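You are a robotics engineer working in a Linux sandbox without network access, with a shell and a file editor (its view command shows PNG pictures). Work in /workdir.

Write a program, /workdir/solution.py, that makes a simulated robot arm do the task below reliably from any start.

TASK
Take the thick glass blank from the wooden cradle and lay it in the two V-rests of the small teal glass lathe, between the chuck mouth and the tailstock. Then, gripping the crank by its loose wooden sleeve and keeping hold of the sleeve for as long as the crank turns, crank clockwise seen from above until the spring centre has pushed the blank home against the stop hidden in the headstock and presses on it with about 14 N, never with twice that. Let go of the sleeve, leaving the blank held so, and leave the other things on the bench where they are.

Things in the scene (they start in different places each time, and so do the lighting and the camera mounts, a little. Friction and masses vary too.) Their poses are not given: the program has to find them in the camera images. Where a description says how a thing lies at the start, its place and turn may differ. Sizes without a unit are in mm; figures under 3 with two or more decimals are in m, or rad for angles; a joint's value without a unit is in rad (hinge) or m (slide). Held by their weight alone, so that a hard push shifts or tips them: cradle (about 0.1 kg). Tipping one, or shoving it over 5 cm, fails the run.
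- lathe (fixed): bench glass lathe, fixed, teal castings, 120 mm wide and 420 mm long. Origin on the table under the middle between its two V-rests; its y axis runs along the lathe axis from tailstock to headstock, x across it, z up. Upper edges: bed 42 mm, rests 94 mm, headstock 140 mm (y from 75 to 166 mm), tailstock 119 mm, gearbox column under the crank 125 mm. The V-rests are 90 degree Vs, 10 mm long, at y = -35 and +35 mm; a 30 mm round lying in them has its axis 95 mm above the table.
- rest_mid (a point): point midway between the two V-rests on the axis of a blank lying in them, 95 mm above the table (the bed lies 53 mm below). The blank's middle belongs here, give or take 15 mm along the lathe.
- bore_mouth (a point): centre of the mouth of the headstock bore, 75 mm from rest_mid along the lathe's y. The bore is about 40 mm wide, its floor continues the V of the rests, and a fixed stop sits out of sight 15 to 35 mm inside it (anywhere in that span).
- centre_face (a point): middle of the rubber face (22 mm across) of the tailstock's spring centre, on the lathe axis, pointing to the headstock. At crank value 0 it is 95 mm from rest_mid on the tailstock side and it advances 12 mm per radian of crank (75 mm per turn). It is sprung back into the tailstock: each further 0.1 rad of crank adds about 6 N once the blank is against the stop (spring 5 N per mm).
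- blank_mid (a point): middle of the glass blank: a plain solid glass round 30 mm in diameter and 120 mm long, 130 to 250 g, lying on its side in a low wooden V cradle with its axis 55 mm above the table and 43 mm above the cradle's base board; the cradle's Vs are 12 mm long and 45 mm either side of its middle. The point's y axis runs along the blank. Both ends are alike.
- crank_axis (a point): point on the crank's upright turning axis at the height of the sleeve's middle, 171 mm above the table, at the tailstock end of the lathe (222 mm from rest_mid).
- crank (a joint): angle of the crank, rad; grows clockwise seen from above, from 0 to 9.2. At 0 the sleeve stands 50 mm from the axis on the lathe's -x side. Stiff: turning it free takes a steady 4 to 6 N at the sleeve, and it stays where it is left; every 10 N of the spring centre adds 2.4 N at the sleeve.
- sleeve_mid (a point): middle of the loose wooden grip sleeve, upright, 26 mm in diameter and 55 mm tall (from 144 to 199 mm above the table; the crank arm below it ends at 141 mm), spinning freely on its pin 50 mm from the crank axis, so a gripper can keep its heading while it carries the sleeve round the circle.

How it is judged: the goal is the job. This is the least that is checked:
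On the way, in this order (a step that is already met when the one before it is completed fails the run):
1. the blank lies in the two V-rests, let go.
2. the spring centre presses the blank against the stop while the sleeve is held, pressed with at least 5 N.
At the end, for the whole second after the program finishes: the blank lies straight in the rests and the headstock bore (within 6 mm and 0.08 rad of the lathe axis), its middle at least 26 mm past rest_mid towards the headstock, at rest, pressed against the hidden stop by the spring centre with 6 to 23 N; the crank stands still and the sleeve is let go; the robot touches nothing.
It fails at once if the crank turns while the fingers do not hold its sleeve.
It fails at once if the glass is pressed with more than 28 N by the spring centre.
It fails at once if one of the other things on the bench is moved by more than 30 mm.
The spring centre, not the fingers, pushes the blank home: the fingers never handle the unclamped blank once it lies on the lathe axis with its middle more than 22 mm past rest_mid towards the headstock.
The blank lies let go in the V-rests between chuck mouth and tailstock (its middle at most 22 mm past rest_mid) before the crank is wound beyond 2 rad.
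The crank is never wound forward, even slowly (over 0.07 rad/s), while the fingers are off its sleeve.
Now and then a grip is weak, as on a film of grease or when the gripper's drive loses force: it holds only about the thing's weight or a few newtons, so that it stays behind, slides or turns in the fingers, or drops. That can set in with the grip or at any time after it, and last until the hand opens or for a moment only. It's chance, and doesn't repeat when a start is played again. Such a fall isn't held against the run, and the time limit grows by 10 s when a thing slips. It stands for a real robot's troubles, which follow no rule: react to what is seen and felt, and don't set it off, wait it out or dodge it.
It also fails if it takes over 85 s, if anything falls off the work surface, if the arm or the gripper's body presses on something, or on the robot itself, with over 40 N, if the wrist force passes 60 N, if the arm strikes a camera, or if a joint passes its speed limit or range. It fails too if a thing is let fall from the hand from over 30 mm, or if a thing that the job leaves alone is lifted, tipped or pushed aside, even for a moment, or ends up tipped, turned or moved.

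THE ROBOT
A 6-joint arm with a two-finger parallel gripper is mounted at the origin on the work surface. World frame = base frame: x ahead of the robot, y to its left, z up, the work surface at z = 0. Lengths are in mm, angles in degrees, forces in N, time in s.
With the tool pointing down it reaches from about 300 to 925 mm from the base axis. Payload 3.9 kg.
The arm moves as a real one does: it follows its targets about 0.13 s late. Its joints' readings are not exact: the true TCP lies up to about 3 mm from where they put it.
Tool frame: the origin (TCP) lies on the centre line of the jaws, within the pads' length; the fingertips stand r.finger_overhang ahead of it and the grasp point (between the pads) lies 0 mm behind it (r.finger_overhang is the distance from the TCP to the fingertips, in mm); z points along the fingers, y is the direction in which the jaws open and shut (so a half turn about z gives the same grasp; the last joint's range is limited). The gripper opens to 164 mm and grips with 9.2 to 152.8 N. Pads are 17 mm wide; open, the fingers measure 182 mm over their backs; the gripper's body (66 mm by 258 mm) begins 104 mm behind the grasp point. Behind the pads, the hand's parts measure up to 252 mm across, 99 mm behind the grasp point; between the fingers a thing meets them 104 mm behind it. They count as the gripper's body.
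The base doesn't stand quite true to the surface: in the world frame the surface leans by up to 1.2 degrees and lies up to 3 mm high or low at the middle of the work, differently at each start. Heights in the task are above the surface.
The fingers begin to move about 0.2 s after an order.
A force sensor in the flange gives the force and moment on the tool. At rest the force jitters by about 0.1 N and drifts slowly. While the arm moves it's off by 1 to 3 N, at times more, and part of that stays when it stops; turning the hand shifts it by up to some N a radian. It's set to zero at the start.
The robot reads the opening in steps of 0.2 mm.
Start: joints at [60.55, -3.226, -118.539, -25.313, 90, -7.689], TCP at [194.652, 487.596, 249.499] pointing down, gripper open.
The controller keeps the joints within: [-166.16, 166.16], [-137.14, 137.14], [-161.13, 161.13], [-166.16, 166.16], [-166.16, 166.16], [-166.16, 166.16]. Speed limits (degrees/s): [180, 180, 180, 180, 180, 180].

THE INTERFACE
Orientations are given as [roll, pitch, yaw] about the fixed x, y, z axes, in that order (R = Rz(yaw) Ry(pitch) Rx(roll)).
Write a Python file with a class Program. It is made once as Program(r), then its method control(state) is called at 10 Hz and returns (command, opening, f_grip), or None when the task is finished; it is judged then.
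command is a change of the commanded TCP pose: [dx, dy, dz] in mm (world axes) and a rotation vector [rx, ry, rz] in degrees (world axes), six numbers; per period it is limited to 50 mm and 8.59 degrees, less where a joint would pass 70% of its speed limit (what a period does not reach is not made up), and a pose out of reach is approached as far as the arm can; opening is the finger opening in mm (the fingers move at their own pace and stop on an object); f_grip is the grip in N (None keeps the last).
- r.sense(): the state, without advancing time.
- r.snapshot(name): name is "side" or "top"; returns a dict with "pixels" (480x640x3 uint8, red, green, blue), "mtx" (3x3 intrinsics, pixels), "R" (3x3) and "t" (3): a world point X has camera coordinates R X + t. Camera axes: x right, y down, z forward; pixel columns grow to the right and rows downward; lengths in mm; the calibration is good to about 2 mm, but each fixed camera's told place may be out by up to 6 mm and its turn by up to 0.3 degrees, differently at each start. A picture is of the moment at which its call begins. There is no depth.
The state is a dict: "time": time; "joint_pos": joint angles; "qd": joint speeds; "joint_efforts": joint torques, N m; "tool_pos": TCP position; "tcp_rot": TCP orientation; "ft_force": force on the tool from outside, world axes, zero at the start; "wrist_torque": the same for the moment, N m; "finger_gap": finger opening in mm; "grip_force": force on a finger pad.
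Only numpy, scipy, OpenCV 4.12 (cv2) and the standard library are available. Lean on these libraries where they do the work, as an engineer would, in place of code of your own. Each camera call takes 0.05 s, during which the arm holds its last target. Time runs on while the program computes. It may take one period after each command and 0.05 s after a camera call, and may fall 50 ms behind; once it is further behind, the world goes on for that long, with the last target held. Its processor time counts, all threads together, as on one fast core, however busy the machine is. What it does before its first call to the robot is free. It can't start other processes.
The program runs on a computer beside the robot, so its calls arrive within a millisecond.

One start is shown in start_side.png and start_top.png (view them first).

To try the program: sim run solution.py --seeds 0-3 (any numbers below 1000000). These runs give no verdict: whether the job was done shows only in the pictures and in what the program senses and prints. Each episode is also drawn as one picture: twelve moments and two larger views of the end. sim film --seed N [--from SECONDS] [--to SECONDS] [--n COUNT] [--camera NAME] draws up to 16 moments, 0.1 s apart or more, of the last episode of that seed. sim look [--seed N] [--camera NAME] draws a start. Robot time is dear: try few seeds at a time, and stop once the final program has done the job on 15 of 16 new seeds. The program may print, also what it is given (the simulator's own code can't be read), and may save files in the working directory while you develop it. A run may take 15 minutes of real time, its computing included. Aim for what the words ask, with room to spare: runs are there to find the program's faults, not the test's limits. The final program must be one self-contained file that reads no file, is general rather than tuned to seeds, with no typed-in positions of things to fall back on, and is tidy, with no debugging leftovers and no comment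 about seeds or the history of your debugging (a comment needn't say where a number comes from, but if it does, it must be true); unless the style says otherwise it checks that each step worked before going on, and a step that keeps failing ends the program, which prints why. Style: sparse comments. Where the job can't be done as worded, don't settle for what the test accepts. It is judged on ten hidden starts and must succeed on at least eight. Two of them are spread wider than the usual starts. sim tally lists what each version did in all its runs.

View /workdir/start_side.png

View /workdir/start_top.png

```bash
cd /workdir; ls -la; sim --help; nproc; python3 -c "import numpy,scipy,cv2;print(numpy.__version__,scipy.__version__,cv2.__version__)"
```

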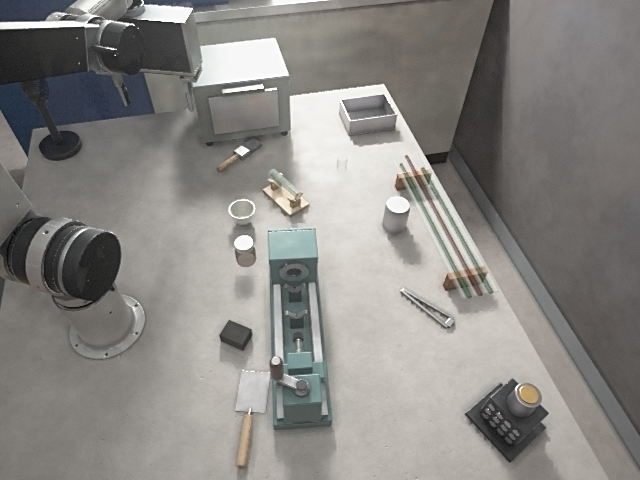

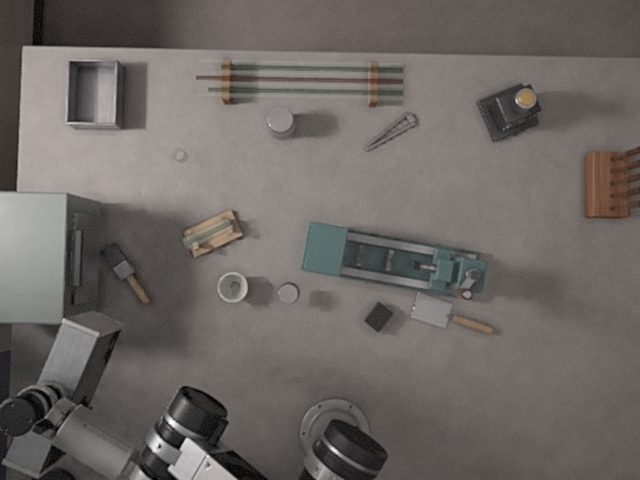

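```text
total 800
drwxr-xr-x  3 agent agent   4096 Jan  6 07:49 .
drwxr-xr-x 23 root  root    4096 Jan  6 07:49 ..
drwxr-xr-x  2 agent agent   4096 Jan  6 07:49 pics
-rw-r--r--  1 agent agent 393388 Jan  1  1970 start_side.png
-rw-r--r--  1 agent agent 406730 Jan  1  1970 start_top.png
usage: sim [-h] {run,look,film,tally} ...

positional arguments:
  {run,look,film,tally}

options:
  -h, --help            show this help message and exit
4
2.3.5 1.16.1 4.12.0
```

```bash
cd /workdir; for c in run look film tally; do sim $c --help; done; ls pics; sim tally; time sim look --seed 1; ls pics
```

```text
usage: sim run [-h] [--seeds SEEDS] [--film] program

positional arguments:
  program

options:
  -h, --help     show this help message and exit
  --seeds SEEDS
  --film
usage: sim look [-h] [--seed SEED] [--camera CAMERA]

options:
  -h, --help       show this help message and exit
  --seed SEED
  --camera CAMERA
usage: sim film [-h] [--seed SEED] [--from START] [--to STOP] [--n N]
                [--camera CAMERA]

options:
  -h, --help       show this help message and exit
  --seed SEED
  --from START
  --to STOP
  --n N
  --camera CAMERA
usage: sim tally [-h] [program]

positional arguments:
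  program

options:
  -h, --help  show this help message and exit
no runs yet
picture: /workdir/pics/look_1.png
look_1.png

real	0m1.887s
user	0m0.023s
sys	0m0.004s
```

```bash
cd /workdir; mkdir -p data; cat > grab.py <<'E'
import numpy as np, pickle, time, os
class Program:
    def __init__(s,r):
        s.r=r
    def control(s,st):
        d={n:s.r.snapshot(n) for n in('side','top')}
        d['top2']=s.r.snapshot('top'); d['side2']=s.r.snapshot('side')
        d['st']=st
        k=len(os.listdir('data'))
        pickle.dump(d,open(f'data/{k}.pkl','wb'))
        print(k,st,s.r.finger_overhang,[a for a in dir(s.r) if a[0]!='_'])
        for n in('side','top'): print(d[n]['mtx'],d[n]['R'],-d[n]['R'].T@d[n]['t'])
        return None
E
sim run grab.py --seeds 0-0; ls data pics; python3 -c "import matplotlib"
```

View /workdir/pics/look_1.png

```text
seed 0: ran (1.5 s)
  peaks (forces smoothed over 0.04 s; joint_speed as a share of its limit): {'wrist_N': 0.03, 'joint_speed': 0.0}
  printed:
    0 {'time': 0.0, 'joint_pos': array([  60.5485936 ,   -3.22302962, -118.57279645,  -25.28858271,
             90.00045083,   -7.69336313]), 'qd': array([ 0.05699675, -0.04998421, -0.11690235, -0.06793076, -0.07605904,
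           -0.0019861 ]), 'joint_efforts': array([-3.80882497e-02, -3.16951739e+01,  2.93886919e+01, -7.81179858e+00,
           -3.95149322e-02,  2.10632696e-02]), 'tool_pos': array([194.47323835, 487.25150762, 249.05999418]), 'tcp_rot': array([-1.79991362e+02,  6.05730268e-02,  6.82419611e+01]), 'ft_force': array([0., 0., 0.]), 'wrist_torque': array([-5.33934054e-05, -7.51262272e-04,  4.54446361e-04]), 'grip_force': 0.0, 'finger_gap': 164.052} 11.0 ['PlanningError', 'finger_overhang', 'sense', 'snapshot']
    [[492.2056358    0.         317.21858439]
     [  0.         492.2056358  241.34420588]
     [  0.           0.           1.        ]] [[ 9.62288581e-01 -2.72030076e-01  5.70152299e-04]
     [-2.08913490e-01 -7.40356929e-01 -6.38926265e-01]
     [ 1.74229276e-01  6.14712336e-01 -7.69267771e-01]] [ 319.4126181  -677.76599302  997.18266962]
    [[606.32896233   0.         324.78978694]
     [  0.         606.32896233 231.2199937 ]
     [  0.           0.           1.        ]] [[-0.00735713 -0.9999266  -0.00962639]
     [-0.99748124  0.00801761 -0.07047625]
     [ 0.07054826  0.00908364 -0.99746701]] [ 418.86274924    7.628953   1509.31654275]
1 run
data:
0.pkl

pics:
look_1.png
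Traceback (most recent call last):
  File "<string>", line 1, in <module>
    import matplotlib
ModuleNotFoundError: No module named 'matplotlib'
```

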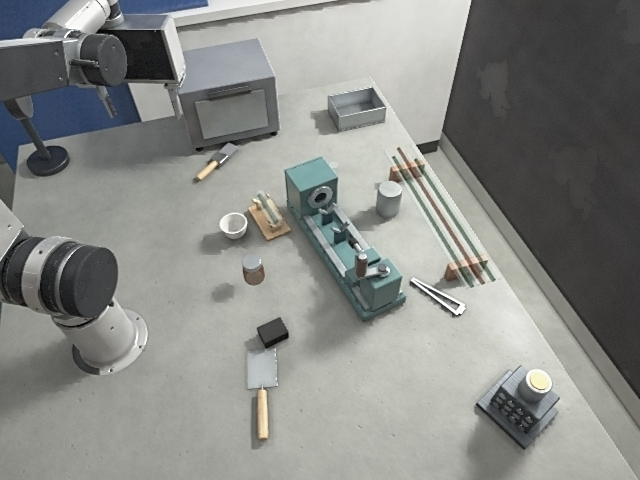

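```bash
cd /workdir; cat > grab.py <<'E'
import numpy as np, pickle, time, os, zlib
class Program:
    def __init__(s,r):
        s.r=r
    def control(s,st):
        d={n:s.r.snapshot(n) for n in('side','top')}
        d['top2']=s.r.snapshot('top'); d['side2']=s.r.snapshot('side')
        d['st']=st
        k=zlib.crc32(d['top']['t'].tobytes())
        pickle.dump(d,open(f'data/t{k}.pkl','wb'))
        print('KEY',k)
        return None
E
sim run grab.py --seeds 1-19 > log.txt; python3 - <<'E'
import re,os
t=open('log.txt').read()
for s,k in re.findall(r'seed (\d+):.*?KEY (\d+)',t,re.S): os.rename(f'data/t{k}.pkl',f'data/{s}.pkl')
import pickle,cv2,numpy as np
for cam in('top','side'):
    ims=[pickle.load(open(f'data/{i}.pkl','rb'))[cam]['pixels'][:,:,::-1] for i in range(20)]
    ims=[cv2.resize(i,(480,360),interpolation=cv2.INTER_AREA) for i in ims]
    cv2.imwrite(f'pics/all_{cam}.png',np.vstack([np.hstack(ims[i*4:i*4+4]) for i in range(5)]))
E
ls data pics
```

View /workdir/pics/all_top.png

View /workdir/pics/all_side.png

```text
data:
0.pkl
1.pkl
10.pkl
11.pkl
12.pkl
13.pkl
14.pkl
15.pkl
16.pkl
17.pkl
18.pkl
19.pkl
2.pkl
3.pkl
4.pkl
5.pkl
6.pkl
7.pkl
8.pkl
9.pkl

pics:
all_side.png
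all_top.png
look_1.png
```

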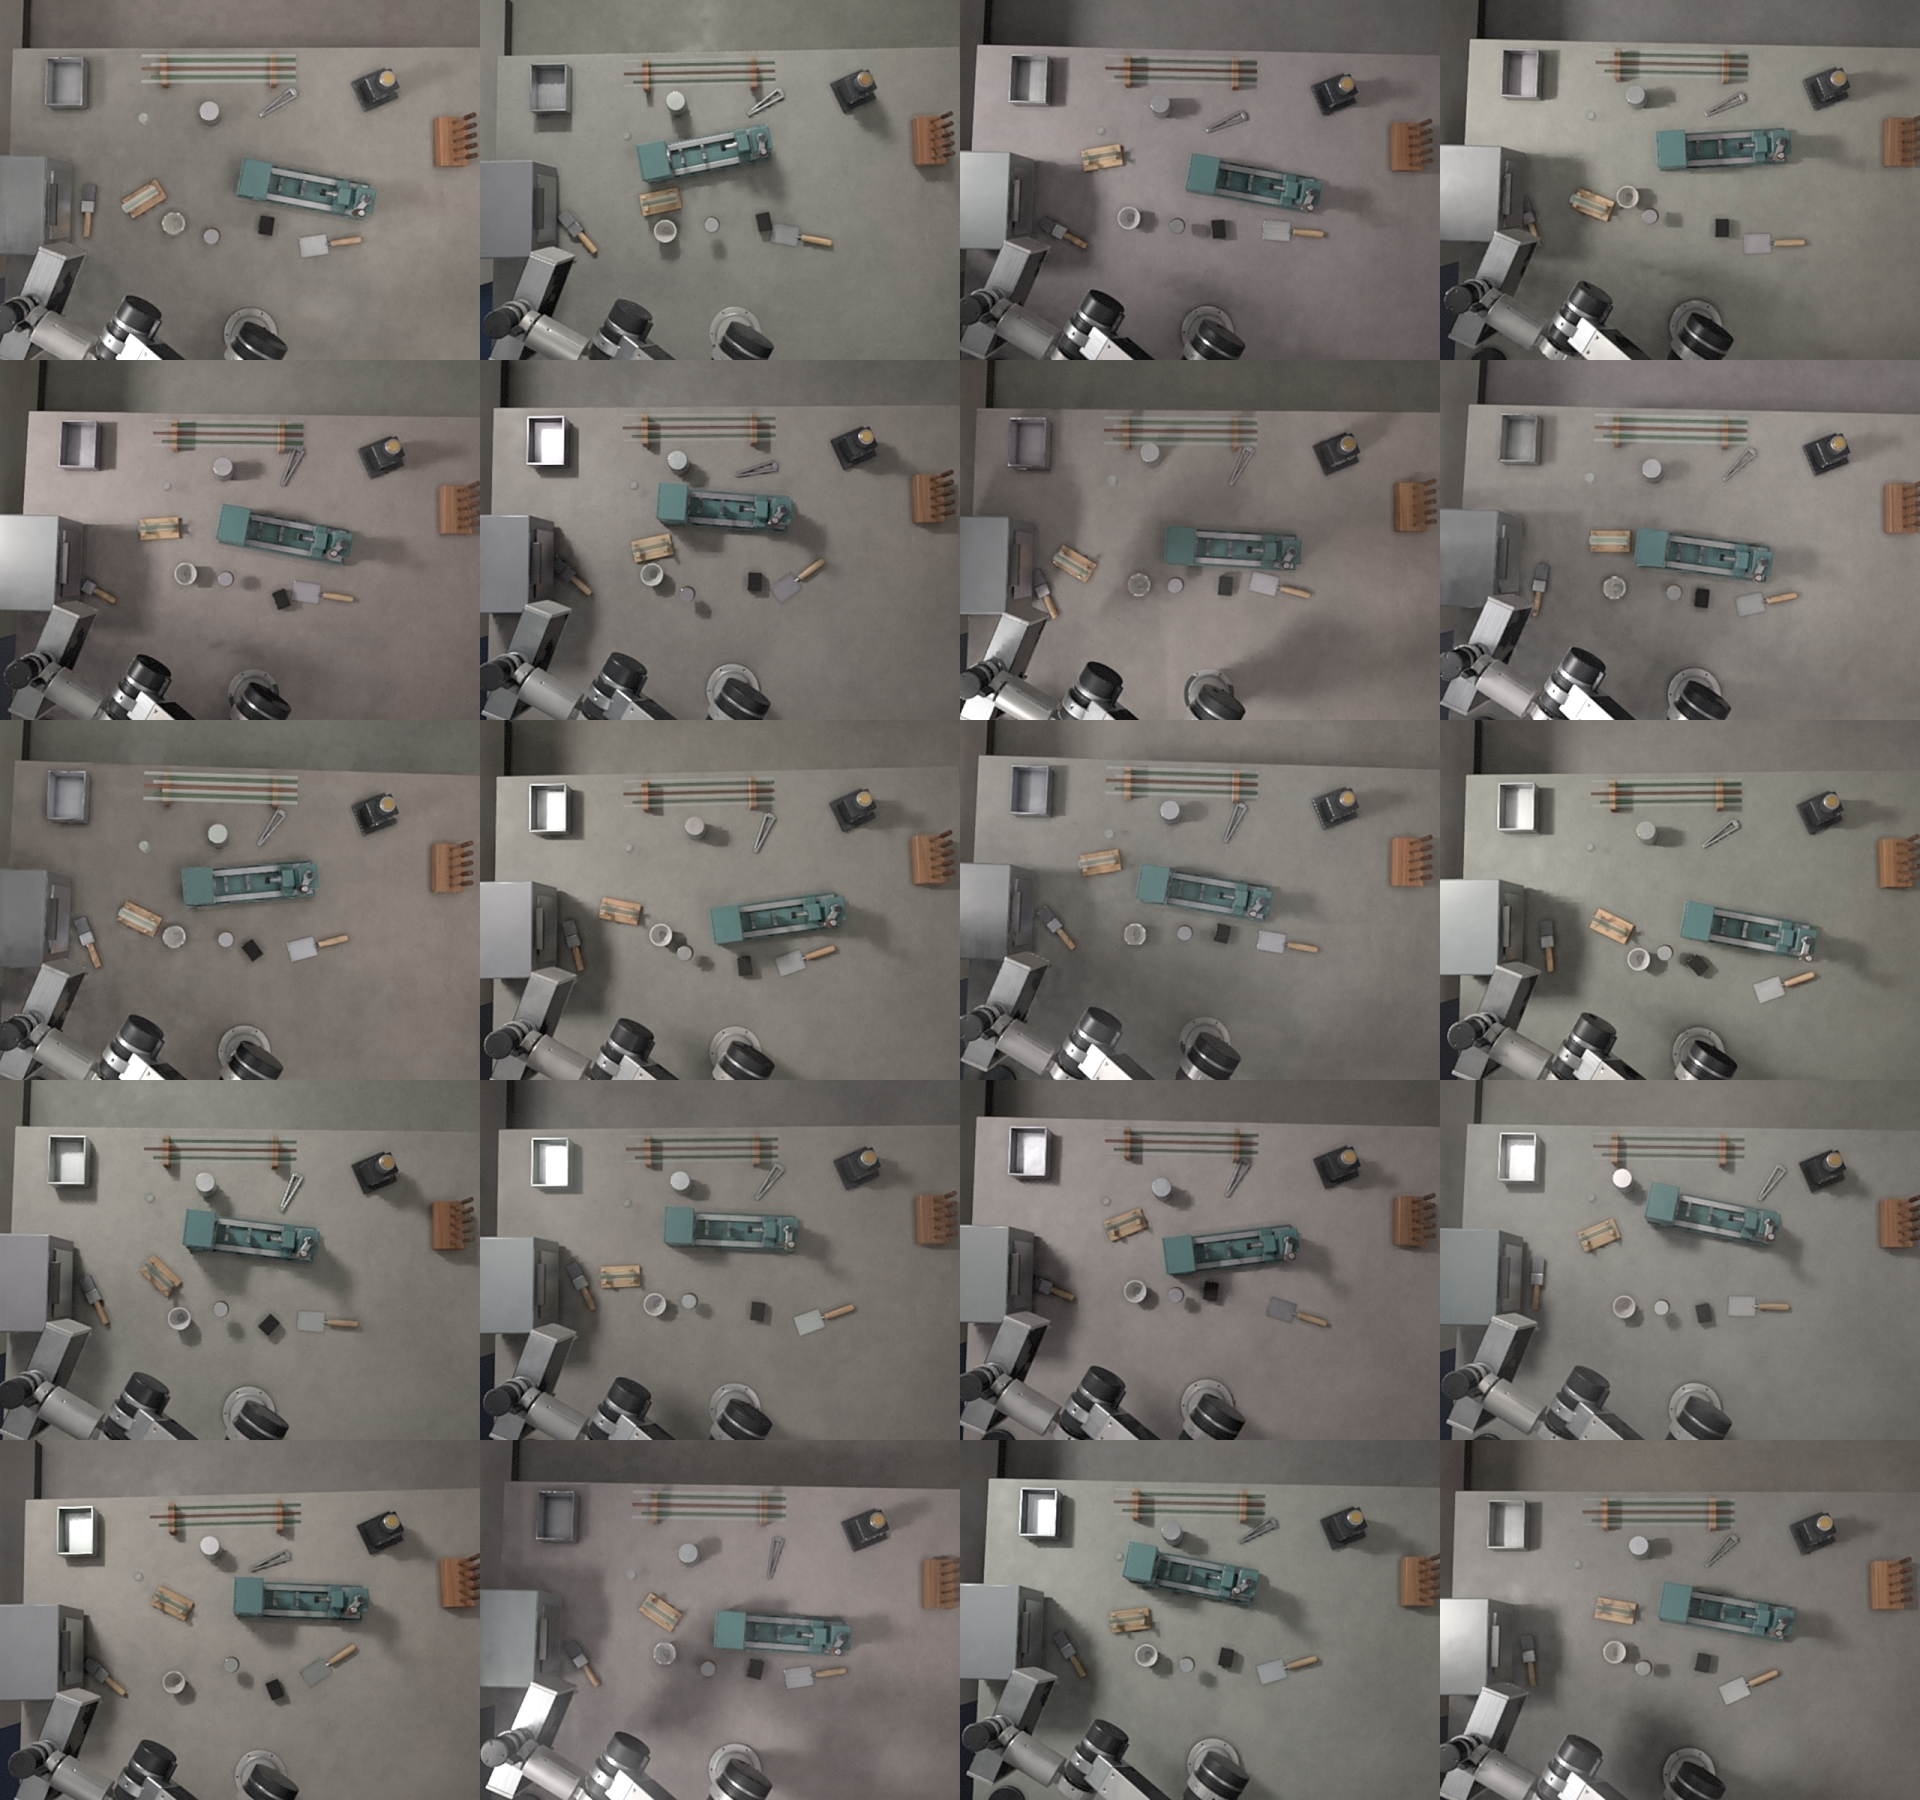

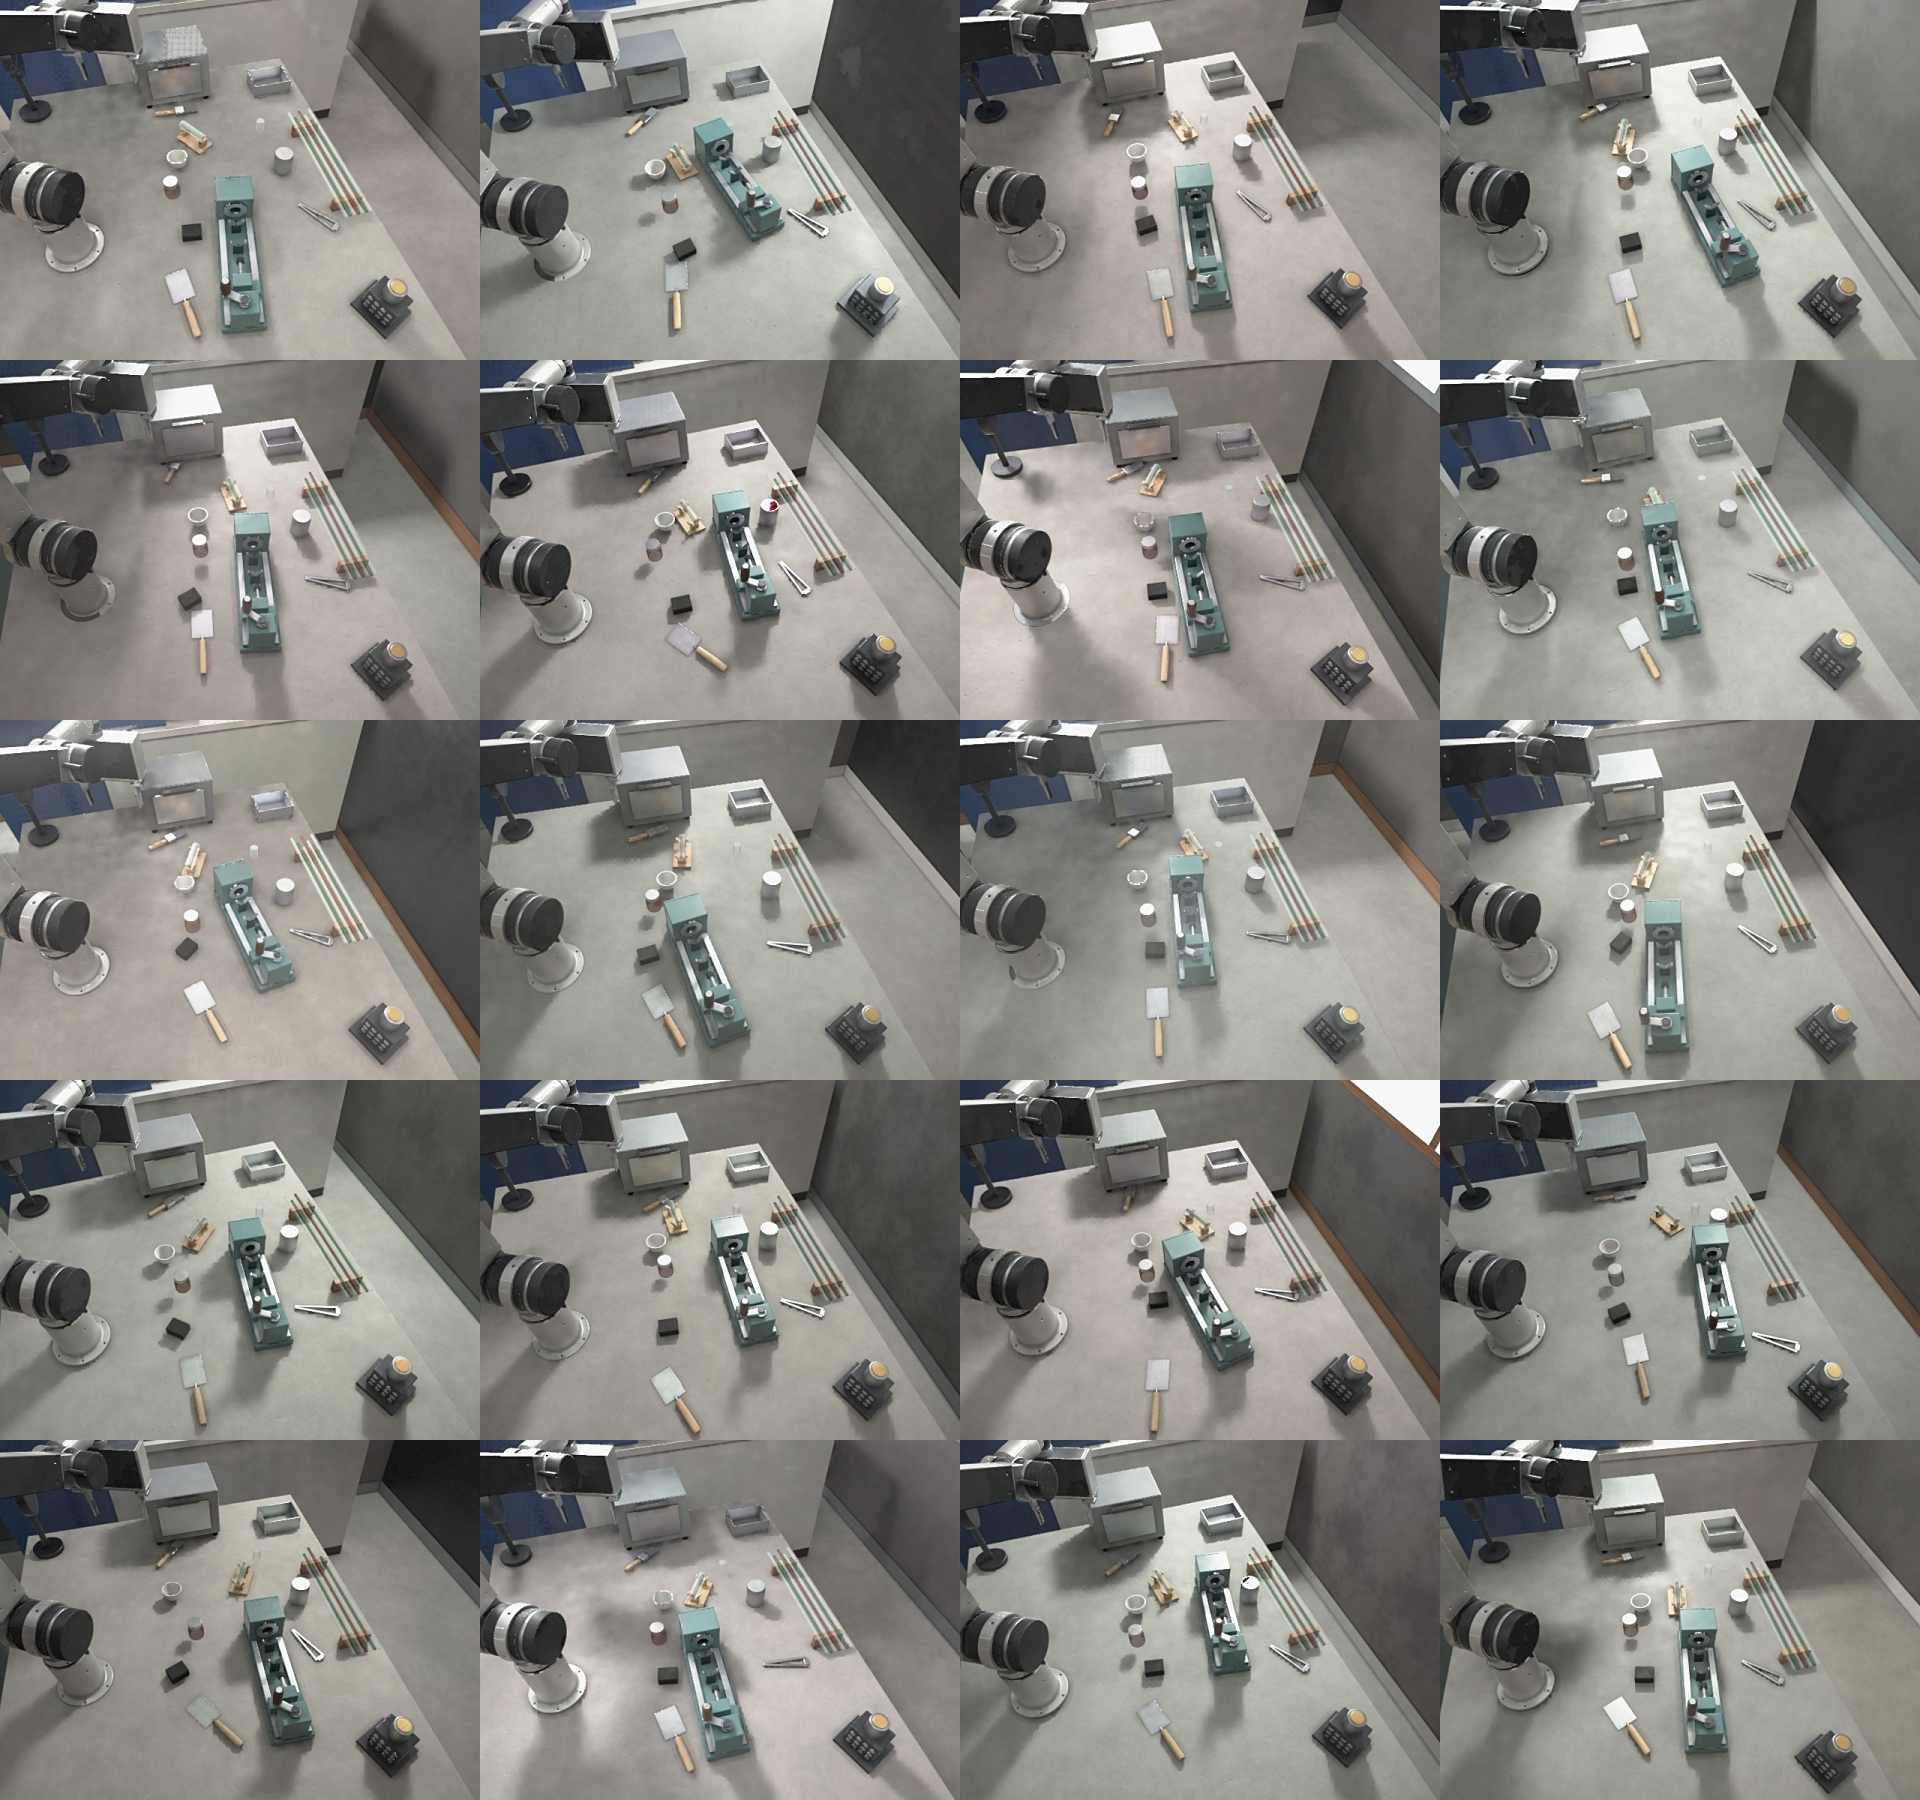

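```bash
cd /workdir; cat > util.py <<'E'
import pickle,cv2,numpy as np
def load(i): return pickle.load(open(f'data/{i}.pkl','rb'))
def teal(im):
    f=im.astype(np.float32); return ((f[...,1]+f[...,2])/2-f[...,0])/(f.mean(2)+10)
def crop(im,c,w,h,k):
    M=np.array([[k,0,w*k/2-c[0]*k],[0,k,h*k/2-c[1]*k]],float)
    return cv2.warpAffine(im,M,(w*k,h*k),flags=cv2.INTER_CUBIC)
E
python3 - <<'E'
from util import *
rows=[];rs=[]
for i in (0,1,11,13):
    d=load(i)
    for cam,L,w,h,k in(('top',rows,210,100,4),('side',rs,120,220,4)):
        im=d[cam]['pixels']; m=(teal(im)>.2)&(im[...,1]>im[...,2]*.93)
        ys,xs=np.nonzero(m); L.append(crop(im,(np.median(xs),np.median(ys)),w,h,k)[...,::-1])
cv2.imwrite('pics/a.png',np.vstack([np.hstack(rows[:2]),np.hstack(rows[2:])]))
cv2.imwrite('pics/b.png',np.hstack(rs))
a=[crop(load(i)['top']['pixels'],c,80,80,6) for i,c in((0,(192,263)),(1,(240,270)),(6,(152,270)),(12,(213,262)))]
b=[crop(load(i)['side']['pixels'],c,80,80,6) for i,c in((0,(260,183)),(1,(268,215)),(6,(257,160)),(12,(263,205)))]
cv2.imwrite('pics/c.png',np.vstack([np.hstack(a),np.hstack(b)])[...,::-1])
for i in range(6):
  d=load(i)
  for n in('side','top'): print(d[n]['mtx'][[0,0,1],[0,2,2]].round(),(-d[n]['R'].T@d[n]['t']).round(),np.std(d[n]['pixels'].astype(float)-d[n+'2']['pixels']))
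E
```

View /workdir/pics/a.png

View /workdir/pics/b.png

View /workdir/pics/c.png

```text
[492. 317. 241.] [ 319. -678.  997.] 2.134303307437094
[606. 325. 231.] [ 419.    8. 1509.] 3.111709150956509
[492. 317. 241.] [ 336. -651. 1020.] 2.184438318375431
[606. 325. 231.] [ 426.   37. 1529.] 3.186561268052393
[492. 317. 241.] [ 311. -663. 1028.] 2.1981892986016036
[606. 325. 231.] [ 407.   31. 1532.] 3.534528052274926
[492. 317. 241.] [ 279. -649.  992.] 2.240317682850117
[606. 325. 231.] [ 395.   26. 1530.] 3.4208789589476014
[492. 317. 241.] [ 346. -676. 1039.] 2.191368786854256
[606. 325. 231.] [ 420.   27. 1535.] 3.444691378144642
[492. 317. 241.] [ 302. -673. 1009.] 2.2116613809774797
[606. 325. 231.] [ 411.   21. 1518.] 3.4272149559847196
```

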